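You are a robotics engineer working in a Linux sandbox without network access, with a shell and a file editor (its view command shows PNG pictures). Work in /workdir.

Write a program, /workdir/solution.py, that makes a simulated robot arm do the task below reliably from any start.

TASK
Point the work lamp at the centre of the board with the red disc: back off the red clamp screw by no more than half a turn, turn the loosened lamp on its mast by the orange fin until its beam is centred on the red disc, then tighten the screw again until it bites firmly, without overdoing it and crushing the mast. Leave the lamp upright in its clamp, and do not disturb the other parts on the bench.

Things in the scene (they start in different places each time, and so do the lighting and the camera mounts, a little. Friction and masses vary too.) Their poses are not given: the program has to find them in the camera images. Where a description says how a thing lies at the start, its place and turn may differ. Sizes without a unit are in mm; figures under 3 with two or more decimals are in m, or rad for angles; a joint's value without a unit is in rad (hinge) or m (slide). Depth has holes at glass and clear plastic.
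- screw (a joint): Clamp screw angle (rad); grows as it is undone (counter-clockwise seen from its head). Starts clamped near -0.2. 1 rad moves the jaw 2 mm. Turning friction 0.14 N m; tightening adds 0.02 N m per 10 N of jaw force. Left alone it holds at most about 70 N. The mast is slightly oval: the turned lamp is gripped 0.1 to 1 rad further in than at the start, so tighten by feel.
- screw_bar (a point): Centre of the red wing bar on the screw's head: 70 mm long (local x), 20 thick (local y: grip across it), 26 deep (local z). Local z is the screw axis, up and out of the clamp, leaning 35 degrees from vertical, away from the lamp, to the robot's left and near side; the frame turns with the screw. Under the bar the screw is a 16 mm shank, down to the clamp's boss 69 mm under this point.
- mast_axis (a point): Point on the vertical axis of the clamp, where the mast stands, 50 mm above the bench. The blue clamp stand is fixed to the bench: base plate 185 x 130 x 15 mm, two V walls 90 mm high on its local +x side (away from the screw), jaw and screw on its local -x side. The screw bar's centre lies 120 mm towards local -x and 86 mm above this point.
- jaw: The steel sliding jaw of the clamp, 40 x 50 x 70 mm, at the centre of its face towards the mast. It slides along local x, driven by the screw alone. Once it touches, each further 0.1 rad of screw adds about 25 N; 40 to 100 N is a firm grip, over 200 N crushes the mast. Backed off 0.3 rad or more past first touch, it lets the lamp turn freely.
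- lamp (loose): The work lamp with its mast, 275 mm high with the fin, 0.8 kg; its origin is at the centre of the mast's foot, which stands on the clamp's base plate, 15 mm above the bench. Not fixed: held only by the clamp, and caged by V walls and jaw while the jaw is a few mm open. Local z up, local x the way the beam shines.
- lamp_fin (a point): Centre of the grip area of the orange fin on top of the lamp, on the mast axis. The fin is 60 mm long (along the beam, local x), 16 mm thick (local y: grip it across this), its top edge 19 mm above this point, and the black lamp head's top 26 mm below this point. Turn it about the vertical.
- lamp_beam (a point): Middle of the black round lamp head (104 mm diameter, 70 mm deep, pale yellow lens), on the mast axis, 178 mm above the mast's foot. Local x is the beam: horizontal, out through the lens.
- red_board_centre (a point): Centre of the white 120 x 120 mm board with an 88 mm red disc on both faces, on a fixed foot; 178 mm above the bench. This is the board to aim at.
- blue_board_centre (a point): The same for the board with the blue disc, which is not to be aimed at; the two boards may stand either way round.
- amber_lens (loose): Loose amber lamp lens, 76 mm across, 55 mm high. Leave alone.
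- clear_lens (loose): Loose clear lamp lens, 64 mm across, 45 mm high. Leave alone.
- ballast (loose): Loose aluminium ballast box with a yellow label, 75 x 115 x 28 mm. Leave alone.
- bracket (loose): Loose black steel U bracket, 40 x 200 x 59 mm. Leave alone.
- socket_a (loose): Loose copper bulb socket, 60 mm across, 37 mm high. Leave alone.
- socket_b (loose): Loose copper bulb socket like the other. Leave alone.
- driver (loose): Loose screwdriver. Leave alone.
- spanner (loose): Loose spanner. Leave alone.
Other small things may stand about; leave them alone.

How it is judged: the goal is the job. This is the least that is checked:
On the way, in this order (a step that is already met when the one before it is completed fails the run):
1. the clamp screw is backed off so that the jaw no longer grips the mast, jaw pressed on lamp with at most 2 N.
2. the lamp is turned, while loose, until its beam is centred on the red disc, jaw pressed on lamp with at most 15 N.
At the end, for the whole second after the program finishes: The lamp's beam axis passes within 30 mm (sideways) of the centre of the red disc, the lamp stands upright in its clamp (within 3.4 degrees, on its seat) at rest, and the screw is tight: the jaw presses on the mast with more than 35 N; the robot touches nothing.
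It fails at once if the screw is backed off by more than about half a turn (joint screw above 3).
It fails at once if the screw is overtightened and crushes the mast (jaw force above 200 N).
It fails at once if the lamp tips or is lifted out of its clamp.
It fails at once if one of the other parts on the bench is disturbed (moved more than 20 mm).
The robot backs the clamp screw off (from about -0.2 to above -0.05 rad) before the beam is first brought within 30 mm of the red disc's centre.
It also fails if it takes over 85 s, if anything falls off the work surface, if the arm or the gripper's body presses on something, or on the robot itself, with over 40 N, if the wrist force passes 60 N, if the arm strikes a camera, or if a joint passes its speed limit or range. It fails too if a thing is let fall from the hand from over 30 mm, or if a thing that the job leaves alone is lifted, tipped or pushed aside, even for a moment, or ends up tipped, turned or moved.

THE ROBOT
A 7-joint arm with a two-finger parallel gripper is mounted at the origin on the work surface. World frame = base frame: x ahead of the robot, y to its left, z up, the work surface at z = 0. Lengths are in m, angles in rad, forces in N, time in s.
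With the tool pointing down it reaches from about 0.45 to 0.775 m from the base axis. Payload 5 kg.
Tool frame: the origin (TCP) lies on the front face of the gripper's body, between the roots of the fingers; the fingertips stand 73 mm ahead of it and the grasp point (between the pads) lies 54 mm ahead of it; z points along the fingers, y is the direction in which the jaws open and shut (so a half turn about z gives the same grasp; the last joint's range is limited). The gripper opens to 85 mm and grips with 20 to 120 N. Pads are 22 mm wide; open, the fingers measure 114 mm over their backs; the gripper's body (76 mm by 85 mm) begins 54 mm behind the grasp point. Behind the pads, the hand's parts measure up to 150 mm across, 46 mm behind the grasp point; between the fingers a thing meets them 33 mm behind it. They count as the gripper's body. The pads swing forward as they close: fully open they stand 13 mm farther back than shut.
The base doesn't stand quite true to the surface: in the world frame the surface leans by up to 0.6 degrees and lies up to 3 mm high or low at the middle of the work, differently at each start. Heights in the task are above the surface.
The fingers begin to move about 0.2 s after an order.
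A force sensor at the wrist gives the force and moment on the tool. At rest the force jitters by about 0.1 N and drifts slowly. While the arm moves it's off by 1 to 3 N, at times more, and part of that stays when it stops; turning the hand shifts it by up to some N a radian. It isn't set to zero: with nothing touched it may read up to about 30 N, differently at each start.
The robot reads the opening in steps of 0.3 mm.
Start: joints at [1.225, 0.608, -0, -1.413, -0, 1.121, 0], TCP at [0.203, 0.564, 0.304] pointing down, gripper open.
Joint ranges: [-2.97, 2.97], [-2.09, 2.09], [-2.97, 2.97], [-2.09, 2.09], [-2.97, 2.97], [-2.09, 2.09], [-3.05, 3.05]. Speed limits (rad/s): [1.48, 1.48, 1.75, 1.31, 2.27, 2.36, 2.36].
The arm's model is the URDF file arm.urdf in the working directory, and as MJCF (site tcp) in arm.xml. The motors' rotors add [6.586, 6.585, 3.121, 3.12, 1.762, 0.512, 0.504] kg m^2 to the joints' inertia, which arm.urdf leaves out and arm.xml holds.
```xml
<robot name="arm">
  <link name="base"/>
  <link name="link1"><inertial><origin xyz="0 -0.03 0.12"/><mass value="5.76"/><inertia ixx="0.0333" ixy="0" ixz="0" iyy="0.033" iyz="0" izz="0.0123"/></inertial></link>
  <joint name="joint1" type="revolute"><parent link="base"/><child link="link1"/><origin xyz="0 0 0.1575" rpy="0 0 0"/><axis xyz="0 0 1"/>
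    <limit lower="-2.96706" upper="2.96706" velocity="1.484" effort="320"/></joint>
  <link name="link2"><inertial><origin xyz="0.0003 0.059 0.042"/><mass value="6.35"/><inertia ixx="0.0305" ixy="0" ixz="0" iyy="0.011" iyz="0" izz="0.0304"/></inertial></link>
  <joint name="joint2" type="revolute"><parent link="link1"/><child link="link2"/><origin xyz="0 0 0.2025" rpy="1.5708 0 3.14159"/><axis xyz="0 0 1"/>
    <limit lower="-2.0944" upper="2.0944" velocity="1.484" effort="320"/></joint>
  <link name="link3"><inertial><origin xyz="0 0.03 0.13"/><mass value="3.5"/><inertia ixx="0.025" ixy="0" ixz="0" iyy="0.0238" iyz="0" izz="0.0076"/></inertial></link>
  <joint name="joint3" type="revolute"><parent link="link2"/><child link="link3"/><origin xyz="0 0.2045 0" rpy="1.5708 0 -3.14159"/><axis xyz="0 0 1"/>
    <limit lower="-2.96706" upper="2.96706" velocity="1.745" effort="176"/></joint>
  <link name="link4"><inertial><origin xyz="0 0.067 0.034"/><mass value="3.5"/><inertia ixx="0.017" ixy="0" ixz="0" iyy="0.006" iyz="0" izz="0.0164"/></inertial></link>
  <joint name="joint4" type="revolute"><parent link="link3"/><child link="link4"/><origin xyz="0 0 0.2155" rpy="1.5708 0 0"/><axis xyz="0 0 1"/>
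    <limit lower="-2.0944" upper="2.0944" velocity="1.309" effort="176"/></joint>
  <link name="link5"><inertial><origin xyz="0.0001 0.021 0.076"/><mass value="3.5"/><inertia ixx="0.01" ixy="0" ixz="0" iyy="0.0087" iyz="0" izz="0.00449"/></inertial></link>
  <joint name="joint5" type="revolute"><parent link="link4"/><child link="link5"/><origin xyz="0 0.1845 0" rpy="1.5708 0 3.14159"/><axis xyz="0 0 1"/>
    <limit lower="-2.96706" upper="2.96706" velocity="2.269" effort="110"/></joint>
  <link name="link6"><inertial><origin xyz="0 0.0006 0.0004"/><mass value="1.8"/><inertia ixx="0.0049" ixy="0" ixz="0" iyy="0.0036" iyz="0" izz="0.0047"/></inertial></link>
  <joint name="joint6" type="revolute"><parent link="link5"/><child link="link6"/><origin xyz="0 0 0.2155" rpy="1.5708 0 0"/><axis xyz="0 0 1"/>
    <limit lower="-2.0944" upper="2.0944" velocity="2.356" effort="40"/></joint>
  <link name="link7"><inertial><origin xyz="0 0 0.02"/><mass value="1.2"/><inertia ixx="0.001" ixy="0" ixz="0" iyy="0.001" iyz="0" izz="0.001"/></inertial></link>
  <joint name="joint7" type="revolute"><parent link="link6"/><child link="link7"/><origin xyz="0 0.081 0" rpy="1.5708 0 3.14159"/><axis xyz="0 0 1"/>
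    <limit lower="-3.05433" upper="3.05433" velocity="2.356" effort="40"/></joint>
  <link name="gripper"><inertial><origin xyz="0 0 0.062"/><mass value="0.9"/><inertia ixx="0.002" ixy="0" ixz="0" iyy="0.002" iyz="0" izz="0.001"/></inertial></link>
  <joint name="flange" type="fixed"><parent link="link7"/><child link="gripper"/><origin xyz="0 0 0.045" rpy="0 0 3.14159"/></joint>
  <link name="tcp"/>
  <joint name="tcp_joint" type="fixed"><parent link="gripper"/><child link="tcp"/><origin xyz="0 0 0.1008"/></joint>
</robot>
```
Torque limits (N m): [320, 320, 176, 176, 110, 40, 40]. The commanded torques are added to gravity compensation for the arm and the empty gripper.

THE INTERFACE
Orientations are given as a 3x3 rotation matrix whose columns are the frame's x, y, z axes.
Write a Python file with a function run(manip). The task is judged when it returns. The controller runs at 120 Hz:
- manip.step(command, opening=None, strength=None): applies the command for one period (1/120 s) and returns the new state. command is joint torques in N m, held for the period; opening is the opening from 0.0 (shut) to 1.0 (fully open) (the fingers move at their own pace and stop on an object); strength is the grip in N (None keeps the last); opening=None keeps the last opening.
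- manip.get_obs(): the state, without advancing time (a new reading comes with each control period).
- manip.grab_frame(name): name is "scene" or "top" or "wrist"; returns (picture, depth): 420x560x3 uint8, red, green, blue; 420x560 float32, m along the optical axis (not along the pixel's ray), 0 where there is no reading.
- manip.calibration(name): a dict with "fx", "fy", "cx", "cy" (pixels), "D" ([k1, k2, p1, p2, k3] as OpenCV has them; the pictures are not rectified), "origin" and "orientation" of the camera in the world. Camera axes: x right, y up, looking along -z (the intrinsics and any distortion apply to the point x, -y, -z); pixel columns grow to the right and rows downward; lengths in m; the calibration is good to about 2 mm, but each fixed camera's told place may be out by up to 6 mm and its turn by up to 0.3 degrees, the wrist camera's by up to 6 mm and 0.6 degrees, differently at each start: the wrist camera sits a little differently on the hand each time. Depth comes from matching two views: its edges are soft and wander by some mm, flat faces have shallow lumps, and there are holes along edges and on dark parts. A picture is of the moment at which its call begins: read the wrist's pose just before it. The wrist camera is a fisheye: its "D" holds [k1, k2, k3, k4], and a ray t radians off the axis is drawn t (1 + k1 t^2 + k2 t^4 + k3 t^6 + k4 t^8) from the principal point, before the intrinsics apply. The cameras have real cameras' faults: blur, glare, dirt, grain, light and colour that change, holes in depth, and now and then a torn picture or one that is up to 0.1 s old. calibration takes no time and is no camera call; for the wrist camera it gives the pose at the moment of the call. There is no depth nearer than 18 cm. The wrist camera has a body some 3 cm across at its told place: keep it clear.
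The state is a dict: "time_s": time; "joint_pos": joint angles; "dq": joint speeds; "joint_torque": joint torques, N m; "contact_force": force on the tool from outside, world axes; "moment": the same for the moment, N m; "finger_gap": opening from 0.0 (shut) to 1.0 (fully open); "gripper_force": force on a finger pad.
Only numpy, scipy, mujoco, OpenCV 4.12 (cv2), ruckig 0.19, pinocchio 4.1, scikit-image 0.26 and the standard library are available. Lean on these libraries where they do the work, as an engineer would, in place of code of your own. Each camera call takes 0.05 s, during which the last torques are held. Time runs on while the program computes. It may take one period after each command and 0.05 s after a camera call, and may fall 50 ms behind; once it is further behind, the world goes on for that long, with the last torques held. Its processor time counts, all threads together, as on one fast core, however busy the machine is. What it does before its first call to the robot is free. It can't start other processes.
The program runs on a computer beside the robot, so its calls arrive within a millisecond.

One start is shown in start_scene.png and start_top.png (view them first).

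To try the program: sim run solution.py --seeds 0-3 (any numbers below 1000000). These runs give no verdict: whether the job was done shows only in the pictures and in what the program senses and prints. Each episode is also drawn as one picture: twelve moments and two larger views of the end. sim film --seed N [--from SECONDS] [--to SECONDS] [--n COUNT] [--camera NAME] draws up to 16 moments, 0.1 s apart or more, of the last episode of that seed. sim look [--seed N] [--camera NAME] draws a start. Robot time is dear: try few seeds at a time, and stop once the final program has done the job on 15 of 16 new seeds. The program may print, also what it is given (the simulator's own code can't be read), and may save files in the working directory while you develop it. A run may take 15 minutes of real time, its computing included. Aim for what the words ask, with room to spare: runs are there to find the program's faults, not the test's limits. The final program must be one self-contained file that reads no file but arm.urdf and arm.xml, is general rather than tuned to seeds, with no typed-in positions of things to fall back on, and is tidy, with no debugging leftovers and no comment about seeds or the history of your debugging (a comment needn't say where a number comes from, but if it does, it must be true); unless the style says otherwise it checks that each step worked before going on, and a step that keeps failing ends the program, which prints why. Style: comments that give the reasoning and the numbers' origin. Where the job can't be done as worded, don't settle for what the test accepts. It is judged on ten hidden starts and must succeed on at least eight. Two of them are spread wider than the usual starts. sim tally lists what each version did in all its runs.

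```bash
cd /workdir; ls -la; cat arm.xml; sim --help; nproc
```

View /workdir/start_scene.png

View /workdir/start_top.png

```text
total 588
drwxr-xr-x  3 agent agent   4096 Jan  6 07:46 .
drwxr-xr-x 23 root  root    4096 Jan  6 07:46 ..
-rw-r--r--  1 agent agent   3293 Jan  1  1970 arm.urdf
-rw-r--r--  1 agent agent   2247 Jan  1  1970 arm.xml
drwxr-xr-x  2 agent agent   4096 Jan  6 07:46 pics
-rw-r--r--  1 agent agent 274142 Jan  1  1970 start_scene.png
-rw-r--r--  1 agent agent 306514 Jan  1  1970 start_top.png
<mujoco model="arm">
  <compiler angle="radian" eulerseq="XYZ"/>
  <worldbody>
    <body name="link1" pos="0 0 0.1575" euler="0 0 0">
      <joint name="joint1" axis="0 0 1" range="-2.96706 2.96706" armature="6.59"/>
      <inertial pos="0 -0.03 0.12" mass="5.76" fullinertia="0.0333 0.033 0.0123 0 0 0"/>
      <body name="link2" pos="0 0 0.2025" euler="1.5708 0 3.14159">
        <joint name="joint2" axis="0 0 1" range="-2.0944 2.0944" armature="6.58"/>
        <inertial pos="0.0003 0.059 0.042" mass="6.35" fullinertia="0.0305 0.011 0.0304 0 0 0"/>
        <body name="link3" pos="0 0.2045 0" euler="1.5708 0 -3.14159">
          <joint name="joint3" axis="0 0 1" range="-2.96706 2.96706" armature="3.12"/>
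          <inertial pos="0 0.03 0.13" mass="3.5" fullinertia="0.025 0.0238 0.0076 0 0 0"/>
          <body name="link4" pos="0 0 0.2155" euler="1.5708 0 0">
            <joint name="joint4" axis="0 0 1" range="-2.0944 2.0944" armature="3.12"/>
            <inertial pos="0 0.067 0.034" mass="3.5" fullinertia="0.017 0.006 0.0164 0 0 0"/>
            <body name="link5" pos="0 0.1845 0" euler="1.5708 0 3.14159">
              <joint name="joint5" axis="0 0 1" range="-2.96706 2.96706" armature="1.76"/>
              <inertial pos="0.0001 0.021 0.076" mass="3.5" fullinertia="0.01 0.0087 0.00449 0 0 0"/>
              <body name="link6" pos="0 0 0.2155" euler="1.5708 0 0">
                <joint name="joint6" axis="0 0 1" range="-2.0944 2.0944" armature="0.512"/>
                <inertial pos="0 0.0006 0.0004" mass="1.8" fullinertia="0.0049 0.0036 0.0047 0 0 0"/>
                <body name="link7" pos="0 0.081 0" euler="1.5708 0 3.14159">
                  <joint name="joint7" axis="0 0 1" range="-3.05433 3.05433" armature="0.504"/>
                  <inertial pos="0 0 0.02" mass="1.2" fullinertia="0.001 0.001 0.001 0 0 0"/>
                  <body name="gripper" pos="0 0 0.045" euler="0 0 3.14159">
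                    <inertial pos="0 0 0.062" mass="0.9" diaginertia="0.002 0.002 0.001"/>
                    <site name="tcp" pos="0 0 0.1008"/>
                  </body>
                </body>
              </body>
            </body>
          </body>
        </body>
      </body>
    </body>
  </worldbody>
</mujoco>usage: sim [-h] {run,look,film,tally} ...

positional arguments:
  {run,look,film,tally}

options:
  -h, --help            show this help message and exit
4
```

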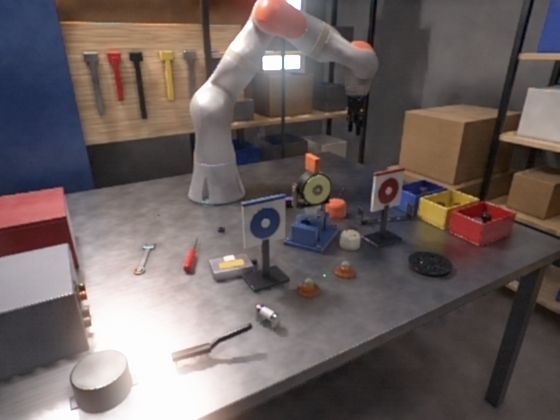

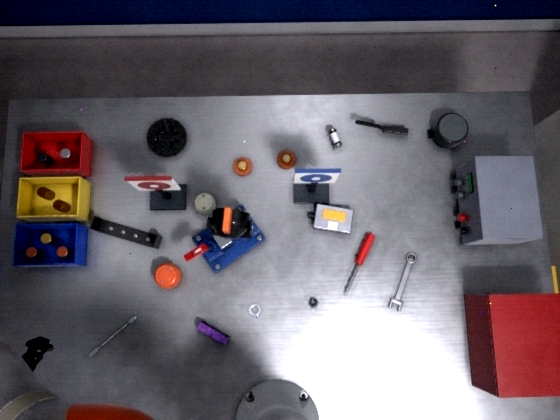

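```bash
cd /workdir; for c in run look film tally; do sim $c --help; done; ls pics; python3 -c "import matplotlib; print(matplotlib.__version__)"; for s in 1 2 3; do sim look --seed $s --camera top; done; sim look --seed 1 --camera wrist
```

```text
usage: sim run [-h] [--seeds SEEDS] [--film] program

positional arguments:
  program

options:
  -h, --help     show this help message and exit
  --seeds SEEDS
  --film
usage: sim look [-h] [--seed SEED] [--camera CAMERA]

options:
  -h, --help       show this help message and exit
  --seed SEED
  --camera CAMERA
usage: sim film [-h] [--seed SEED] [--from START] [--to STOP] [--n N]
                [--camera CAMERA]

options:
  -h, --help       show this help message and exit
  --seed SEED
  --from START
  --to STOP
  --n N
  --camera CAMERA
usage: sim tally [-h] [program]

positional arguments:
  program

options:
  -h, --help  show this help message and exit
picture: /workdir/pics/look_1.png
picture: /workdir/pics/look_2.png
picture: /workdir/pics/look_3.png
picture: /workdir/pics/look_4.png
Traceback (most recent call last):
  File "<string>", line 1, in <module>
    import matplotlib; print(matplotlib.__version__)
    ^^^^^^^^^^^^^^^^^
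ModuleNotFoundError: No module named 'matplotlib'
```

```bash
cd /workdir; for s in 4 5 6; do sim look --seed $s --camera top; done; python3 -c "
import cv2,numpy as np
im=[cv2.imread(f'pics/look_{i}.png') for i in (1,2,3,5,6,7)]
print([i.shape for i in im])
cv2.imwrite('m.png',np.vstack([np.hstack(im[:3]),np.hstack(im[3:])]))"
```

View /workdir/m.png

View /workdir/pics/look_4.png

```text
picture: /workdir/pics/look_5.png
picture: /workdir/pics/look_6.png
picture: /workdir/pics/look_7.png
[(420, 560, 3), (420, 560, 3), (420, 560, 3), (420, 560, 3), (420, 560, 3), (420, 560, 3)]
```

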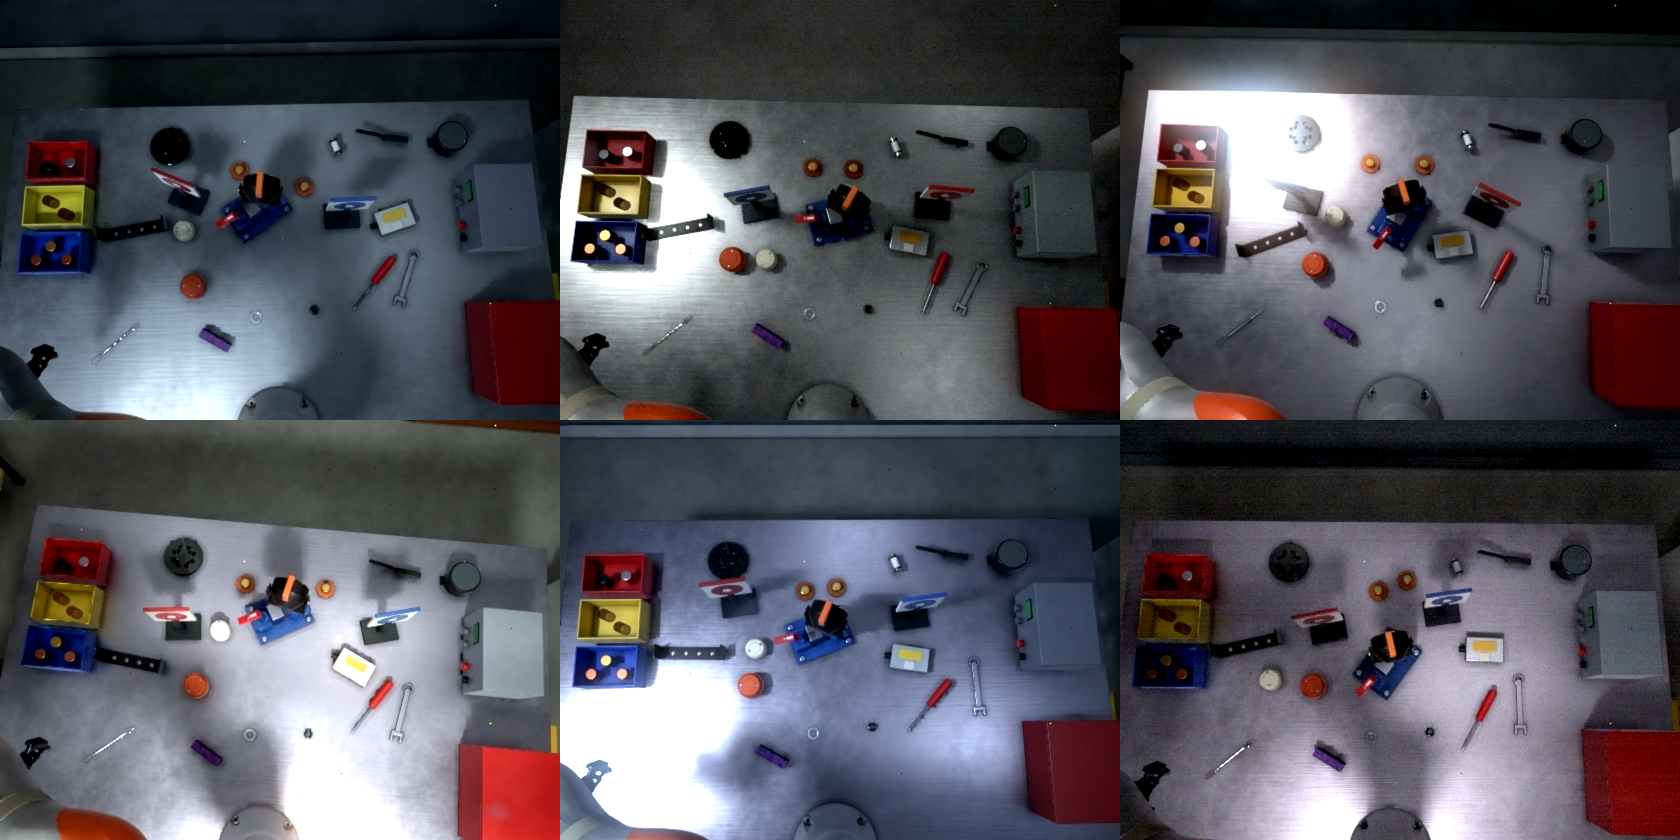

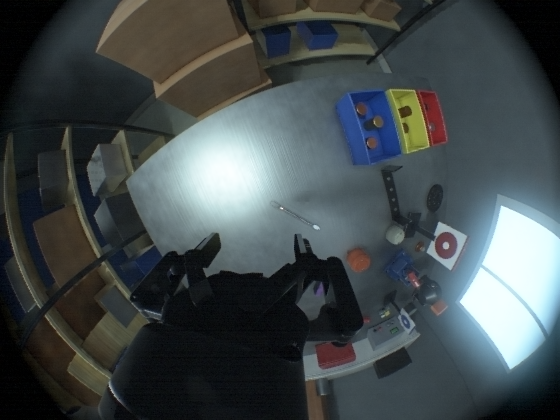

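```bash
cd /workdir; mkdir -p data; cat > grab.py <<'E'
import numpy as np, pickle, glob
def run(m):
    o=m.get_obs(); d={'obs':[], 'fr':[]}
    for k in range(3):
        for c in ('top','scene','wrist'):
            if c=='wrist' and k: continue
            cal=m.calibration(c); rgb,dep=m.grab_frame(c); d['fr'].append((c,cal,rgb,dep))
    for i in range(40): d['obs'].append(m.step(np.zeros(7)))
    n=len(glob.glob('/workdir/data/g*.pkl'))
    import time
    pickle.dump(d,open(f'/workdir/data/g{n}_{int(d["fr"][0][2].sum())}.pkl','wb'))
    print(o, d['obs'][-1]); print([(f[0],f[1]) for f in d['fr'][:3]])
E
sim run grab.py --seeds 0-5 | cut -c1-2500 | head -60; ls data
```

```text
seed 0: ran (1.98 s)
  peaks (forces smoothed over 0.04 s; joint_speed as a share of its limit): {'wrist_N': 0.4, 'joint_speed': 0.01}
  printed:
    {'time_s': 0.0, 'joint_pos': array([ 1.22499764e+00,  6.08345495e-01,  1.64093968e-05, -1.41360479e+00,
            1.89830177e-05,  1.12058826e+00,  6.96282144e-06]), 'dq': array([-2.53857028e-03, -1.05201279e-03, -2.09015438e-03, -8.28939206e-05,
            1.19326257e-03,  3.88412571e-03,  3.84124214e-04]), 'joint_torque': array([-1.37585208e-01, -5.83874399e+01, -5.48383072e-01,  2.38150372e+01,
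           -6.47105582e-01,  1.76522812e-02,  7.87880483e-03]), 'contact_force': array([ 2.46990255,  4.68082685, -7.83615373]), 'moment': array([ 0.1136865 , -0.14702392, -0.0536126 ]), 'gripper_force': 0.0, 'finger_gap': 0.9999999999999999} {'time_s': 0.6833, 'joint_pos': array([ 1.22499897e+00,  6.08412874e-01,  1.40533366e-05, -1.41345681e+00,
            1.91980908e-05,  1.12042451e+00, -2.65046609e-07]), 'dq': array([ 0.00152113, -0.00156094,  0.00074497,  0.0010948 , -0.00044362,
           -0.00025961,  0.00208944]), 'joint_torque': array([-1.28741322e-01, -5.83803778e+01, -5.54668520e-01,  2.38208030e+01,
           -6.44255139e-01,  7.86485698e-03,  1.01960328e-02]), 'contact_force': array([ 2.39492582,  4.60355937, -7.84698692]), 'moment': array([ 0.11318571, -0.14676623, -0.04868821]), 'gripper_force': 0.0, 'finger_gap': 0.9999999999999999}
    [('top', {'fx': 468.57124999999996, 'fy': 468.57124999999996, 'cx': 279.5, 'cy': 209.5, 'D': array([0., 0., 0., 0., 0.]), 'origin': array([ 0.37024652, -0.02668013,  1.4275141 ]), 'orientation': array([[-0.00729154,  0.9819501 , -0.18899956],
           [-0.99996442, -0.00796166, -0.0027866 ],
           [-0.00424105,  0.18897252,  0.98197322]])}), ('scene', {'fx': 383.55333333333334, 'fy': 383.55333333333334, 'cx': 279.5, 'cy': 209.5, 'D': array([-0.05,  0.06,  0.  ,  0.  ,  0.  ]), 'origin': array([ 1.4853828 , -0.52622122,  0.62351613]), 'orientation': array([[ 0.50186981, -0.3538768 ,  0.78923881],
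           [ 0.86489876,  0.19607447, -0.46206594],
           [ 0.00876483,  0.91450862,  0.40447146]])}), ('wrist', {'fx': 133.4375, 'fy': 133.17499999999998, 'cx': 280.375, 'cy': 207.44375, 'D': array([ 0.1013, -0.0175,  0.    ,  0.    ]), 'origin': array([0.25195801, 0.62714362, 0.37418217]), 'orientation': array([[ 9.40887475e-01,  3.23446245e-01,  1.00564833e-01],
           [-3.38719153e-01,  8.98192878e-01,  2.80212223e-01],
           [ 3.06974895e-04, -2.97711406e-01,  9.54655867e-01]])})]
seed 1: ran (1.98 s)
  peaks (forces smoothed over 0.04 s; joint_speed as a share of its limit): {'wrist_N': 0.4, 'joint_speed': 0.01}
  printed:
    {'time_s': 0.0, 'joint_pos': array([ 1.22500491e+00,  6.08346744e-01,  1.27516505e-05, -1.41361130e+00,
            2.09082213e-05,  1.12060255e+00, -1.82296639e-06]), 'dq': array([-0.00217108, -0.0001159 ,  0.00272168,  0.00210127,  0.00151312,
            0.00197782,  0.00110744]), 'joint_torque': array([-4.58928769e-01, -5.80793836e+01, -6.93749961e-01,  2.39465745e+01,
           -6.56051345e-01, -2.46321057e-03,  7.73406681e-03]), 'contact_force': array([ 0.67872845, -4.50965826, -2.02193413]), 'moment': array([-0.04726008,  0.00969859, -0.05178822]), 'gripper_force': 0.0, 'finger_gap': 0.9999999999999999} {'time_s': 0.6833, 'joint_pos': array([ 1.22499933e+00,  6.08411545e-01,  1.84519124e-05, -1.41346731e+00,
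            3.10401801e-06,  1.12043392e+00, -5.72075016e-06]), 'dq': array([-5.50893923e-06,  5.40080423e-04,  7.40997982e-04, -3.44846378e-04,
           -5.33783328e-04, -2.64798540e-04, -3.68974237e-04]), 'joint_torque': array([-4.57940380e-01, -5.80948640e+01, -7.03486512e-01,  2.39446355e+01,
           -6.60797009e-01, -4.85542312e-03,  1.83834402e-03]), 'contact_force': array([ 0.80688886, -4.38621649, -2.12792884]), 'moment': array([-0.05119645,  0.01958578, -0.04847034]), 'gripper_force': 0.0, 'finger_gap': 0.9999999999999999}
    [('top', {'fx': 468.57124999999996, 'fy': 468.57124999999996, 'cx': 279.5, 'cy': 209.5, 'D': array([0., 0., 0., 0., 0.]), 'origin': array([ 0.36447899, -0.00736884,  1.44782976]), 'orientation': array([[-1.98407843e-02,  9.81931134e-01, -1.88195619e-01],
           [-9.99793286e-01, -2.03221729e-02, -6.28555324e-04],
           [-4.44174196e-03,  1.88144246e-01,  9.82131363e-01]])}), ('scene', {'fx': 383.55333333333334, 'fy': 383.55333333333334, 'cx': 279.5, 'cy': 209.5, 'D': array([-0.05,  0.06,  0.  ,  0.  ,  0.  ]), 'origin': array([ 1.49287816, -0.54383817,  0.5782998 ]), 'orientation': array([[ 0.51978831, -0.31981202,  0.79217447],
           [ 0.85428481,  0.19003294, -0.48382326],
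           [ 0.00419326,  0.92822829,  0.37198745]])}), ('wrist', {'fx': 133.4375, 'fy': 133.17499999999998, 'cx': 280.375, 'cy': 207.44375, 'D': array([ 0.1013, -0.0175,  0.    ,  0.    ]), 'origin': array([0.25195867, 0.62714172, 0.37418029]), 'orientation': array([[ 9.40889136e-01,  3.23441102e-01,  1.00565833e-01],
           [-3.38714541e-01,  8.98194191e-01,  2.80213587e-01],
           [ 3.04944312e-04, -2.97713030e-01,  9.54655361e-01]])})]
seed 2: ran (1.98 s)
  peaks (forces smoothed over 0.04 s; joint_speed as a share of its limit): {'wrist_N': 0.4, 'joint_speed': 0.01}
  printed:
    {'time_s': 0.0, 'joint_pos': array([ 1.22500728e+00,  6.08350394e-01,  1.23823430e-05, -1.41360470e+00,
            1.53318023e-05,  1.12060295e+00,  1.21139380e-06]), 'dq': array([ 0.00155481,  0.00089098,  0.0015064 , -0.00192219,  0.00119722,
            0.00068338,  0.00032766]), 'joint_torque': array([-5.90225289e-02, -5.84546503e+01, -5.21158714e-01,  2.37868480e+01,
           -6.40766488e-01,  2.39054466e-02, -1.37976421e-03]), 'contact_force': array([-0.18526121, -1.67958016, -6.73736032]), 'moment': array([ 0.05881967,  0.0955803 , -0.0265889 ]), 'gripper_force': 0.0, 'finger_gap': 0.9999999999999999} {'time_s': 0.6833, 'joint_pos': array([ 1.22500087e+00,  6.08415719e-01,  1.11768176e-05, -1.41346308e+00,
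            3.43524224e-06,  1.12042160e+00,  6.26271126e-07]), 'dq': array([-9.65353110e-04, -6.03318435e-05,  1.51722412e-03,  3.65625064e-04,
           -5.45796820e-04,  3.30385889e-03, -2.14381557e-03]), 'joint_torque': array([-4.90667098e-02, -5.84495239e+01, -5.22183403e-01,  2.37897728e+01,
           -6.39952161e-01,  3.14009078e-02,  5.76331532e-04]), 'contact_force': array([-0.09484691, -1.60492788, -6.70577976]), 'moment': array([ 0.05963555,  0.09510735, -0.02905417]), 'gripper_force': 0.0, 'finger_gap': 0.9999999999999999}
    [('top', {'fx': 468.57124999999996, 'fy': 468.57124999999996, 'cx': 279.5, 'cy': 209.5, 'D': array([0., 0., 0., 0., 0.]), 'origin': array([ 3.61370339e-01, -1.27250605e-03,  1.45031109e+00]), 'orientation': array([[ 0.01432612,  0.98080248, -0.19447687],
           [-0.99972895,  0.01761994,  0.01521743],
           [ 0.01835197,  0.19420615,  0.98078906]])}), ('scene', {'fx': 383.55333333333334, 'fy': 383.55333333333334, 'cx': 279.5, 'cy': 209.5, 'D': array([-0.05,  0.06,  0.  ,  0.  ,  0.  ]), 'origin': array([ 1.50350724, -0.52080608,  0.60708127]), 'orientation': array([[ 0.49347608, -0.34206756,  0.7996694 ],
           [ 0.86962618,  0.21013911, -0.44675706],
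           [-0.01522071,  0.91587736,  0.40116953]])}), ('wrist', {'fx': 133.4375, 'fy': 133.17499999999998, 'cx': 280.375, 'cy': 207.44375, 'D': array([ 0.1013, -0.0175,  0.    ,  0.    ]), 'origin': array([0.25197354, 0.62714281, 0.37417778]), 'orientation': array([[ 9.40886867e-01,  3.23447965e-01,  1.00564997e-01],
           [-3.38720844e-01,  8.98192329e-01,  2.80211938e-01],
           [ 3.07272093e-04, -2.97711193e-01,  9.54655933e-01]])})]
seed 3: ran (1.98 s)
  peaks (forces smoothed over 0.04 s; joint_speed as a share of its limit): {'wrist_N': 0.4, 'joint_speed': 0.01}
  printed:
    {'time_s': 0.0, 'joint_pos': array([ 1.22499777e+00,  6.08349173e-01,  3.70846237e-06, -1.41360550e+00,
            2.55036299e-05,  1.12059759e+00,  2.58282825e-06]), 'dq': array([ 2.38796303e-04,  1.38816990e-03, -5.01426326e-04, -1.33368408e-03,
           -2.47764363e-05, -1.47329036e-03, -1.87120984e-06]), 'joint_torque': array([ 4.77939808e-01, -5.84122543e+01, -2.63866059e-01,  2.37931869e+01,
           -6.18648468e-01,  2.60099538e-02,  9.58849226e-03]), 'contact_force': array([2.22375364, 0.02672489, 0.27733484]), 'moment': array([ 0.00028462, -0.0324281 , -0.01968912]), 'gripper_force': 0.0, 'finger_gap': 0.9999999999999999} {'time_s': 0.6833, 'joint_pos': array([ 1.22499735e+00,  6.08416487e-01,  1.21188959e-05, -1.41346938e+00,
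            4.14869730e-06,  1.12042193e+00,  3.41764111e-07]), 'dq': array([ 0.0010713 , -0.00067568, -0.00141875, -0.0023118 ,  0.00020242,
           -0.00240941,  0.0002839 ]), 'joint_torque': array([ 4.79856254e-01, -5.84193530e+01, -2.58161021e-01,  2.38008027e+01,
g0_52206335.pkl
g1_60672277.pkl
g2_44510386.pkl
g3_50030588.pkl
g4_72998173.pkl
g5_81484377.pkl
```

```bash
cd /workdir; cat > viz.py <<'E'
import numpy as np, cv2, pickle, glob
def rays(name,cal):
    u,v=np.meshgrid(np.arange(560.),np.arange(420.))
    K=np.array([[cal['fx'],0,cal['cx']],[0,cal['fy'],cal['cy']],[0,0,1]])
    p=np.stack([u,v],-1).reshape(-1,1,2)
    n=cv2.fisheye.undistortPoints(p,K,np.array(cal['D'])) if name=='wrist' else cv2.undistortPoints(p,K,np.array(cal['D']))
    n=n.reshape(420,560,2)
    return np.dstack([n[...,0],-n[...,1],-np.ones((420,560))])
def cloud(name,cal,dep):
    return (rays(name,cal)*dep[...,None])@cal['orientation'].T+cal['origin']
def ortho(P,C,c,h=0.4,s=1000,ax=(0,1,2),r=1):
    n=int(2*h*s); im=np.full((n,n,3),60,np.uint8)
    o=np.argsort(P[:,ax[2]]); P=P[o];C=C[o]
    if ax==(0,1,2): i=((c[0]+h-P[:,0])*s); j=((c[1]+h-P[:,1])*s)
    else: i=((c[1]+h-P[:,ax[1]])*s); j=((P[:,ax[0]]-c[0]+h)*s)
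    i=i.astype(int);j=j.astype(int)
    k=(i>=0)&(i<n-r)&(j>=0)&(j<n-r)
    for a in range(r+1):
        for b in range(r+1): im[i[k]+a,j[k]+b]=C[k][:,::-1]
    return im
E
python3 -c "
from viz import *
import mujoco
m=mujoco.MjModel.from_xml_path('arm.xml');D=mujoco.MjData(m)
rows=[];rows2=[]
for f in sorted(glob.glob('data/g*'))[:6]:
    d=pickle.load(open(f,'rb'))
    D.qpos[:]=d['obs'][0]['joint_pos'];mujoco.mj_forward(m,D);R=D.site_xmat[0].reshape(3,3);cal=d['fr'][2][1]
    print(R.T@(cal['origin']-D.site_xpos[0]),(R.T@cal['orientation']).round(3))
    print(np.std([o['moment'] for o in d['obs']],0),np.std([o['contact_force'] for o in d['obs']],0),np.std([o['joint_pos'] for o in d['obs']],0))
    r=[];r2=[]
    for c,cal,rgb,dep in d['fr'][:2]:
        P=cloud(c,cal,dep); k=(dep>0)&(P[...,2]>.06)&(P[...,2]<.35)
        r.append(ortho(P[k],rgb[k],(.6,0),.45,900)[200:600])
        z=cv2.applyColorMap(np.clip(P[...,2]/.32*255,0,255).astype(np.uint8),cv2.COLORMAP_TURBO);z[dep==0]=0
        sl=(slice(130,290),slice(120,400)) if c=='top' else (slice(135,295),slice(180,460))
        r2+=[rgb[sl][...,::-1],z[sl]]
    rows.append(np.hstack(r));rows2.append(np.hstack(r2))
print(R)
cv2.imwrite('m.png',np.vstack(rows[:4]));cv2.imwrite('m2.png',cv2.resize(np.vstack(rows2),None,fx=1.7,fy=1.7))
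"
```

View /workdir/m.png

View /workdir/m2.png

```text
[ 0.07554007  0.02449757 -0.07079686] [[ 0.     0.955  0.297]
 [ 1.    -0.    -0.   ]
 [-0.     0.297 -0.955]]
[0.0037798  0.00435344 0.00402269] [0.04407702 0.04580259 0.048145  ] [2.72694433e-06 1.44587305e-05 4.23406218e-06 3.00553422e-05
 4.77628833e-06 3.50688179e-05 3.23900315e-06]
[ 0.07553713  0.02448842 -0.07080022] [[ 0.     0.955  0.297]
 [ 1.    -0.    -0.   ]
 [-0.     0.297 -0.955]]
[0.00386813 0.00423275 0.00322183] [0.04793406 0.05861268 0.04587935] [3.20850615e-06 1.47871316e-05 3.24566876e-06 3.04448331e-05
 4.65784265e-06 3.69949371e-05 3.45981616e-06]
[ 0.0755368   0.02448772 -0.0708009 ] [[ 0.     0.955  0.297]
 [ 1.    -0.    -0.   ]
 [-0.     0.297 -0.955]]
[0.00410145 0.00523912 0.00407454] [0.05375711 0.04703611 0.05984589] [3.50163753e-06 1.50483569e-05 3.13745061e-06 3.05771701e-05
 5.14154050e-06 3.54079869e-05 3.43311603e-06]
[ 0.07553453  0.02448199 -0.07080077] [[ 0.     0.955  0.297]
 [ 1.    -0.    -0.   ]
 [-0.     0.297 -0.955]]
[0.00435925 0.00485322 0.004815  ] [0.03891991 0.0442762  0.0613718 ] [3.27936289e-06 1.50793716e-05 4.12202694e-06 3.11431619e-05
 4.26447200e-06 3.55689662e-05 2.60502030e-06]
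[ 0.07553987  0.02449671 -0.07080097] [[ 0.     0.955  0.297]
 [ 1.    -0.    -0.   ]
 [-0.     0.297 -0.955]]
[0.00492661 0.0048678  0.00410737] [0.05507427 0.04584754 0.04798908] [3.23964338e-06 1.54192922e-05 3.89284333e-06 3.18018871e-05
 3.46804857e-06 3.60688277e-05 3.13582720e-06]
[ 0.07553409  0.02448652 -0.07079579] [[ 0.     0.955  0.297]
 [ 1.    -0.    -0.   ]
 [-0.     0.297 -0.955]]
[0.00421312 0.0045139  0.00570201] [0.04894434 0.05016037 0.04641799] [3.57084623e-06 1.56729209e-05 3.63563911e-06 3.06168451e-05
 3.60522706e-06 3.42278112e-05 3.14195319e-06]
[[ 3.38937668e-01  9.40808776e-01 -3.23437699e-04]
 [ 9.40808416e-01 -3.38937821e-01 -8.23198478e-04]
 [-8.84097622e-04 -2.52799371e-05 -9.99999609e-01]]
```

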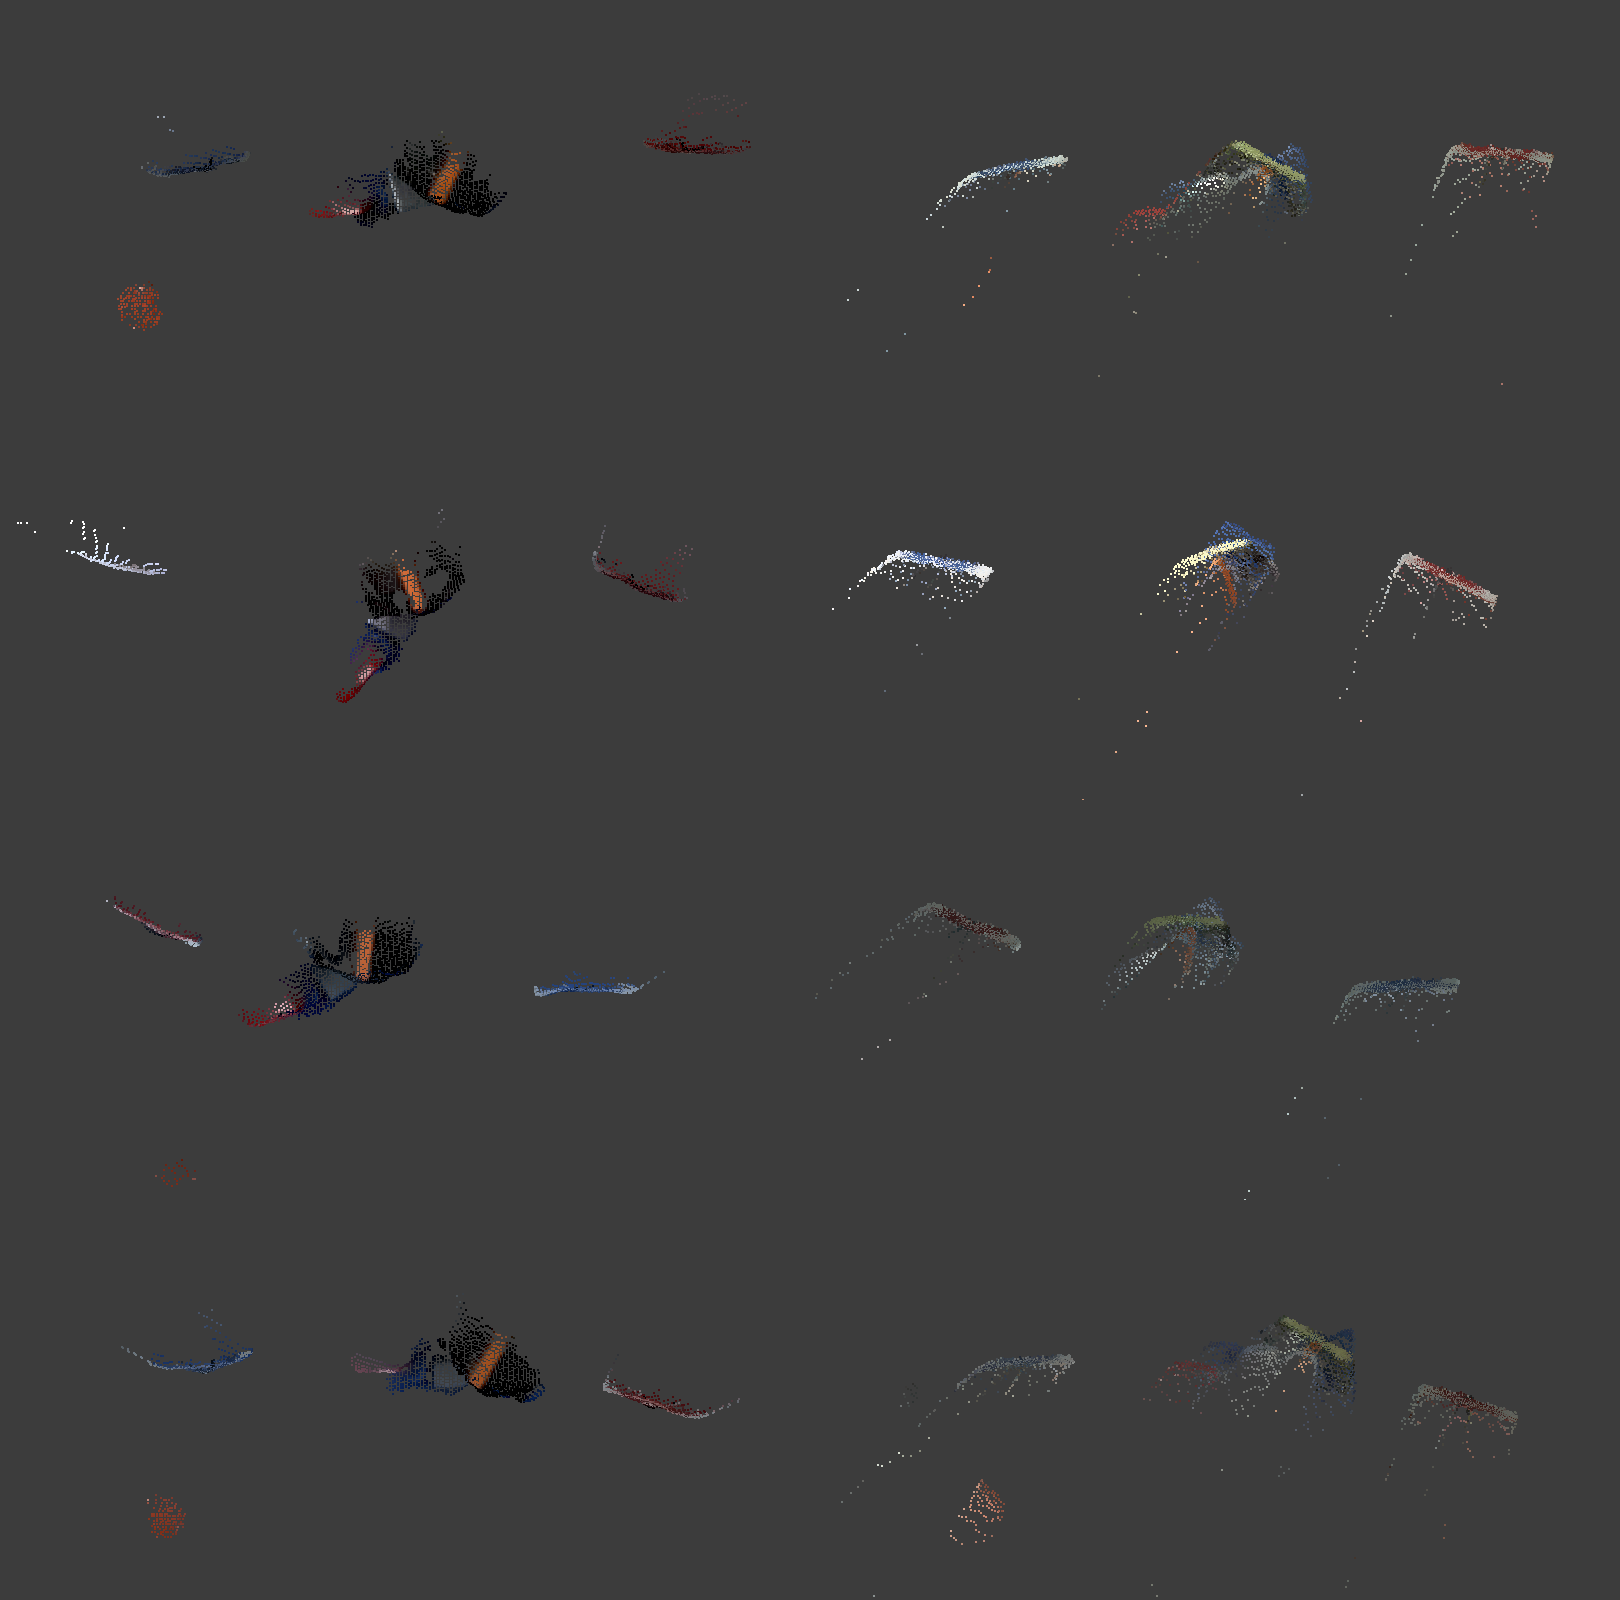

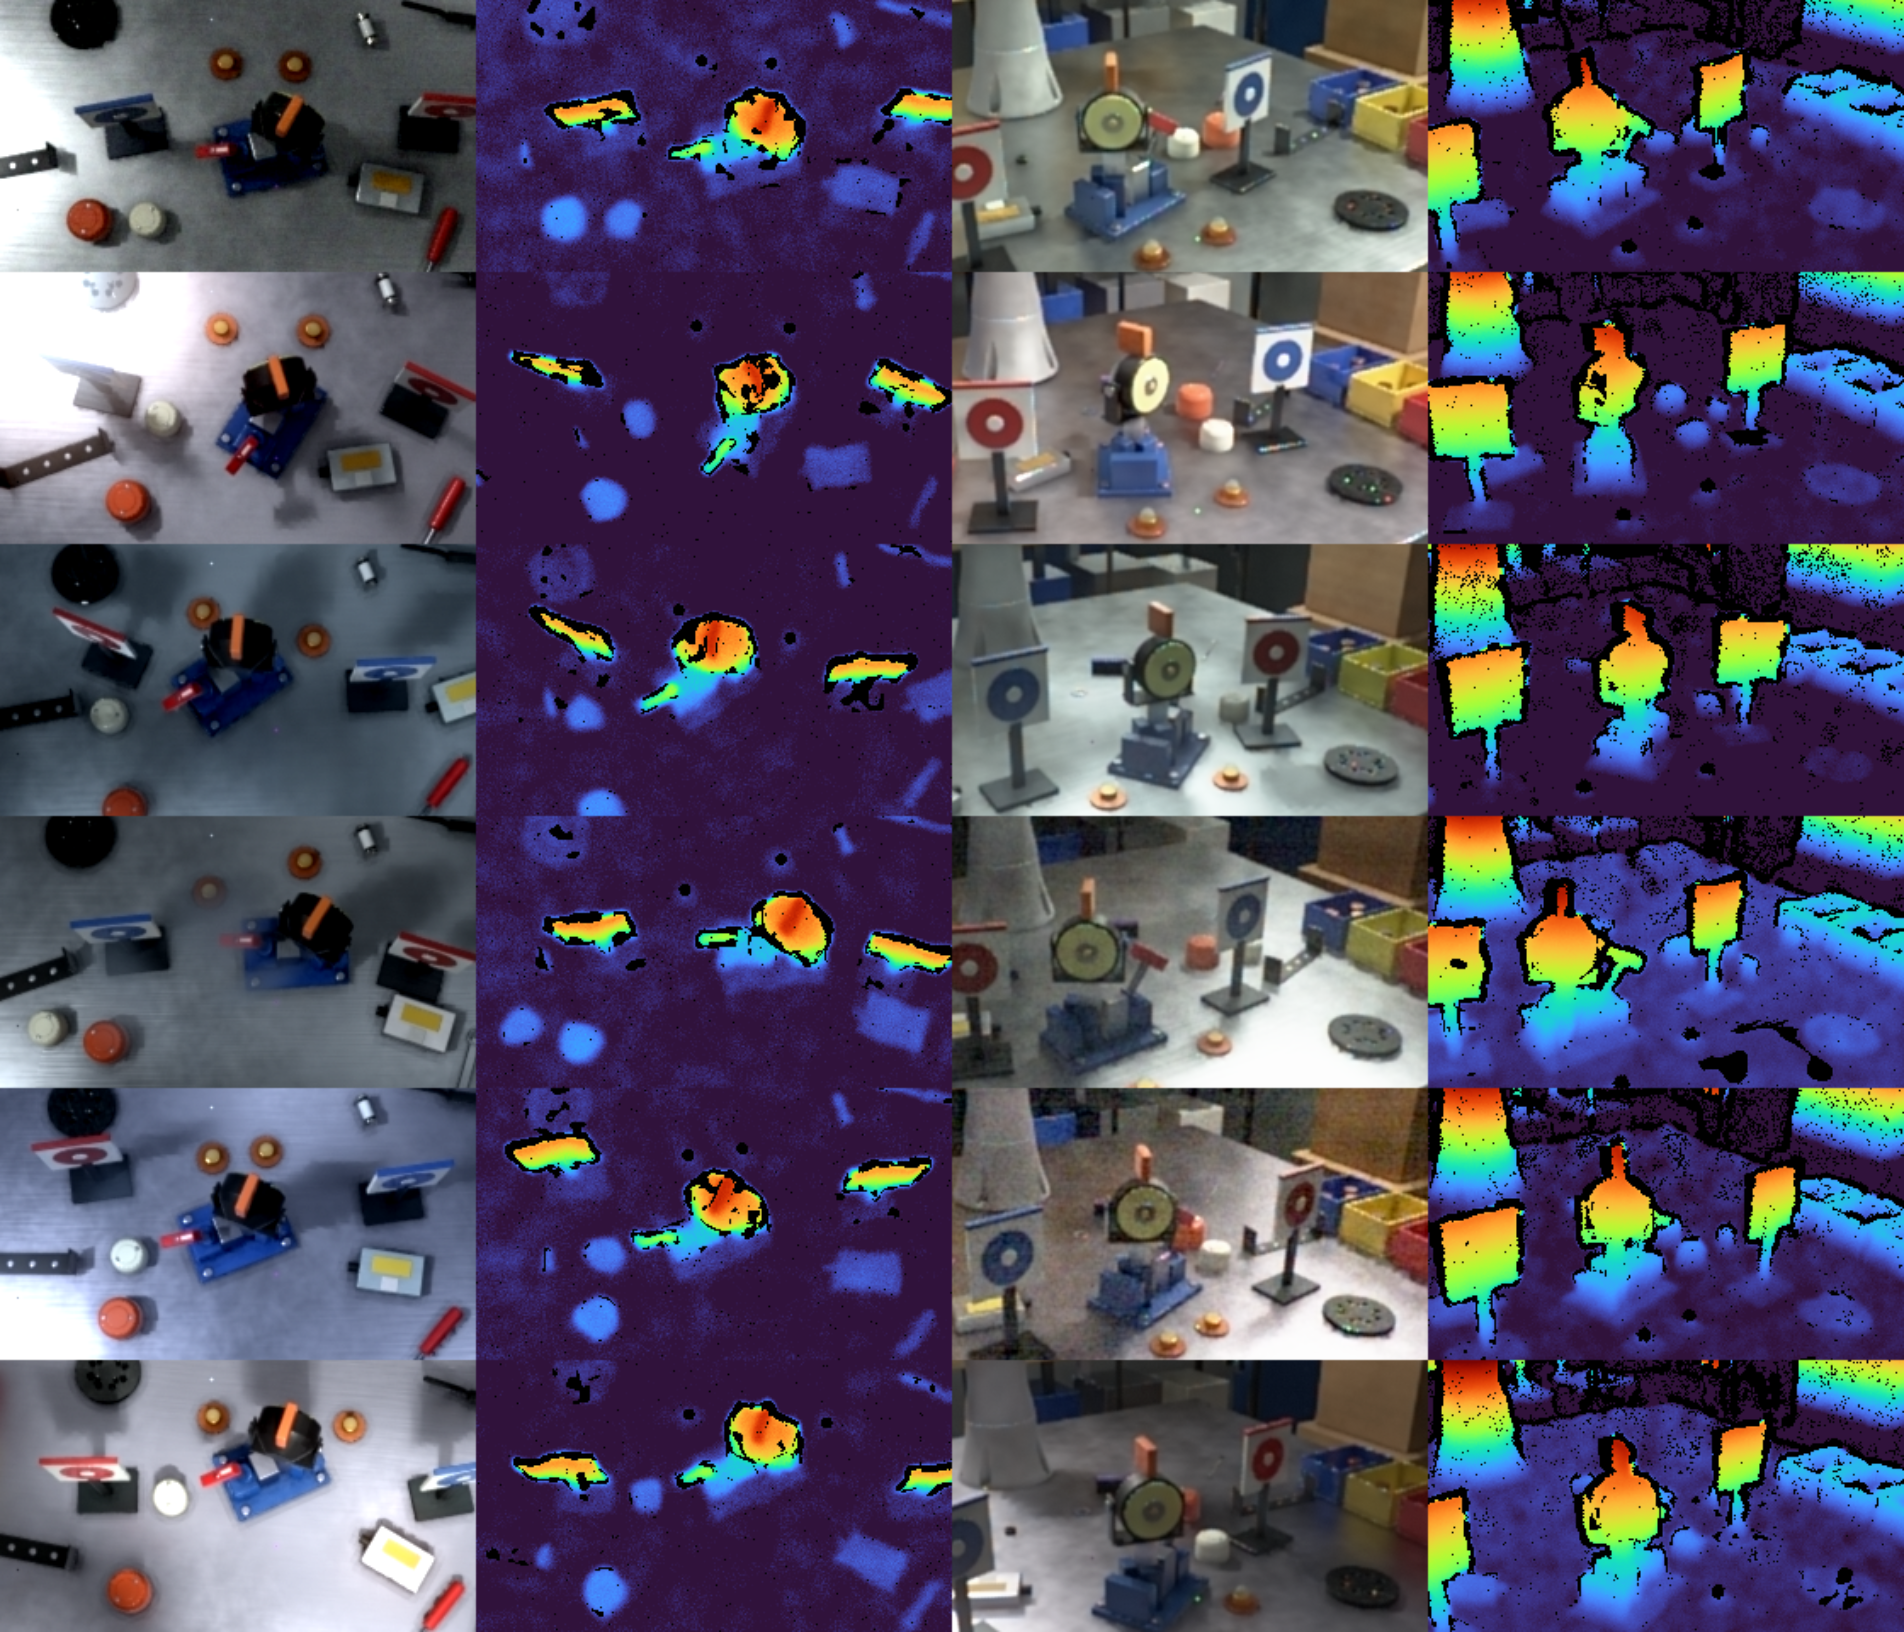

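```bash
cd /workdir; cat > p1.py <<'E'
import cv2
import mujoco
import numpy as np
from ruckig import InputParameter, Ruckig, Trajectory
from scipy import ndimage
from scipy.optimize import least_squares
from scipy.spatial.transform import Rotation
import pickle
DT=1/120
UP=np.array([0,0,1.])
def rot(v): return Rotation.from_rotvec(v).as_matrix()
def rays(name,cal,px):
    K=np.array([[cal['fx'],0,cal['cx']],[0,cal['fy'],cal['cy']],[0,0,1]])
    p=px.reshape(-1,1,2).astype(float)
    n=(cv2.fisheye.undistortPoints if name=='wrist' else cv2.undistortPoints)(p,K,np.array(cal['D']))[:,0]
    return np.c_[n[:,0],-n[:,1],-np.ones(len(n))]@cal['orientation'].T
def coarse(cal,rgb,dep):
    v,u=np.nonzero(dep>0); P=cal['origin']+rays('top',cal,np.c_[u,v])*dep[v,u,None]
    c=rgb[v,u].astype(float); r=np.hypot(P[:,0],P[:,1])
    k=(r>.4)&(r<.85)&(abs(P[:,1])<.3)&(P[:,2]>.255)&(P[:,2]<.32)&(c[:,0]>1.4*c[:,2])&(c[:,0]>50)
    fin=np.median(P[k],0)
    d=np.linalg.norm(P[:,:2]-fin[:2],axis=1)
    k=(d>.08)&(d<.17)&(P[:,2]>.1)&(P[:,2]<.18)&(c[:,0]>1.4*c[:,1])
    bar=np.median(P[k],0)
    return fin,bar
class Arm:
    def __init__(s,m):
        s.m=m; s.model=mujoco.MjModel.from_xml_path('arm.xml'); s.d=mujoco.MjData(s.model)
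        s.o=m.get_obs(); s.q=s.o['joint_pos'].copy(); s.i=np.zeros(7); s.log=[]
    def fk(s,q):
        s.d.qpos[:]=q; mujoco.mj_kinematics(s.model,s.d); mujoco.mj_comPos(s.model,s.d)
        R=s.d.site_xmat[0].reshape(3,3).copy(); p=s.d.site_xpos[0]+.054*R[:,2]
        J=np.zeros((6,7)); mujoco.mj_jac(s.model,s.d,J[:3],J[3:],p,s.model.site_bodyid[0]); return p,R,J
    def ik(s,p,R,q):
        q=q.copy()
        for i in range(100):
            a,B,J=s.fk(q); e=np.r_[p-a,Rotation.from_matrix(R@B.T).as_rotvec()]
            dq=J.T@np.linalg.solve(J@J.T+1e-4*np.eye(6),e); q+=dq*min(1,.2/abs(dq).max())
            if abs(e).max()<1e-5: break
        return q
    def servo(s,q,v=np.zeros(7),a=np.zeros(7)):
        o=s.o; s.q=q; e=q-o['joint_pos']; w=25
        s.d.qpos[:]=o['joint_pos']; s.d.qvel[:]=o['dq']; s.model.opt.gravity[:]=0
        mujoco.mj_forward(s.model,s.d); s.d.qacc[:]=a+w*w*e+2*w*.9*(v-o['dq'])
        t=np.zeros(7); mujoco.mj_mulM(s.model,s.d,t,s.d.qacc); t+=s.d.qfrc_bias
        s.o=s.m.step(t); s.log.append((q,v,a,t,o))
    def move(s,q):
        i=InputParameter(7); i.current_position=s.q; i.target_position=q
        i.max_velocity=.6*np.array([1.48,1.48,1.75,1.31,2.27,2.36,2.36]); i.max_acceleration=[2.5]*7; i.max_jerk=[15]*7
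        T=Trajectory(7); Ruckig(7).calculate(i,T)
        for t in np.arange(0,T.duration+.3,DT): s.servo(*map(np.array,T.at_time(min(t,T.duration))))
def down(h): return np.array([[np.cos(h),np.sin(h),0],[np.sin(h),-np.cos(h),0],[0,0,-1]])
def run(m):
    A=Arm(m); fr=[]
    def snap(c):
        cal=m.calibration(c); f=[m.grab_frame(c) for _ in range(3)]; fr.append((c,cal,f)); A.o=m.get_obs(); return cal,*f[0]
    fin,bar=coarse(*snap('top')); snap('scene')
    h=np.arctan2(*(fin-bar)[1::-1]); print(fin,bar,h)
    mid=np.r_[(fin+bar)[:2]/2,.36]
    q=A.q.copy(); p,R,_=A.fk(q); A.move(A.ik(p+[0,0,.11],R,q))
    q=A.ik(mid,down(np.pi/2),A.q);print(q); A.move(q); snap('wrist')
    q=q.copy();q[6]-=np.sign(q[6])*np.pi; A.move(q); snap('wrist')
    R=down(h)@rot([0,np.radians(35),0]); 
    if R[2,0]<0: R=down(h)@rot([0,-np.radians(35),0])
    b=fin-.12*np.array([np.cos(h),np.sin(h),0]); b[2]=.136
    q=A.ik(b-.2*R[:,2],R,A.q); print(q); A.move(q)
    q=A.ik(b-.08*R[:,2],R,A.q); print(q); A.move(q); snap('wrist')
    pickle.dump(dict(fr=fr,log=A.log),open('/workdir/data/w%d.pkl'%(h*-1000),'wb'))
E
python3 -c "
from p1 import *
import glob
for f in sorted(glob.glob('data/g*')):
    d=pickle.load(open(f,'rb'));a,b=coarse(*d['fr'][0][1:]);print(a.round(3),b.round(3),np.degrees(np.arctan2(*(a-b)[1::-1])),np.hypot(*(a-b)[:2]))
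"
```

```text
[ 0.626 -0.046  0.28 ] [0.594 0.061 0.134] -73.19111864311584 0.11086327892303773
[ 0.622 -0.009  0.273] [0.522 0.046 0.127] -28.537434191576956 0.11364261100338022
[0.656 0.045 0.278] [0.591 0.131 0.131] -52.89273027287082 0.10821214611128857
[ 0.643 -0.089  0.281] [0.639 0.009 0.142] -87.8020356479428 0.0971773201768913
[0.623 0.017 0.28 ] [0.583 0.135 0.13 ] -71.15668092756296 0.1243822223126882
[ 0.703 -0.015  0.273] [0.649 0.083 0.129] -61.07656216331003 0.11154467782708977
```

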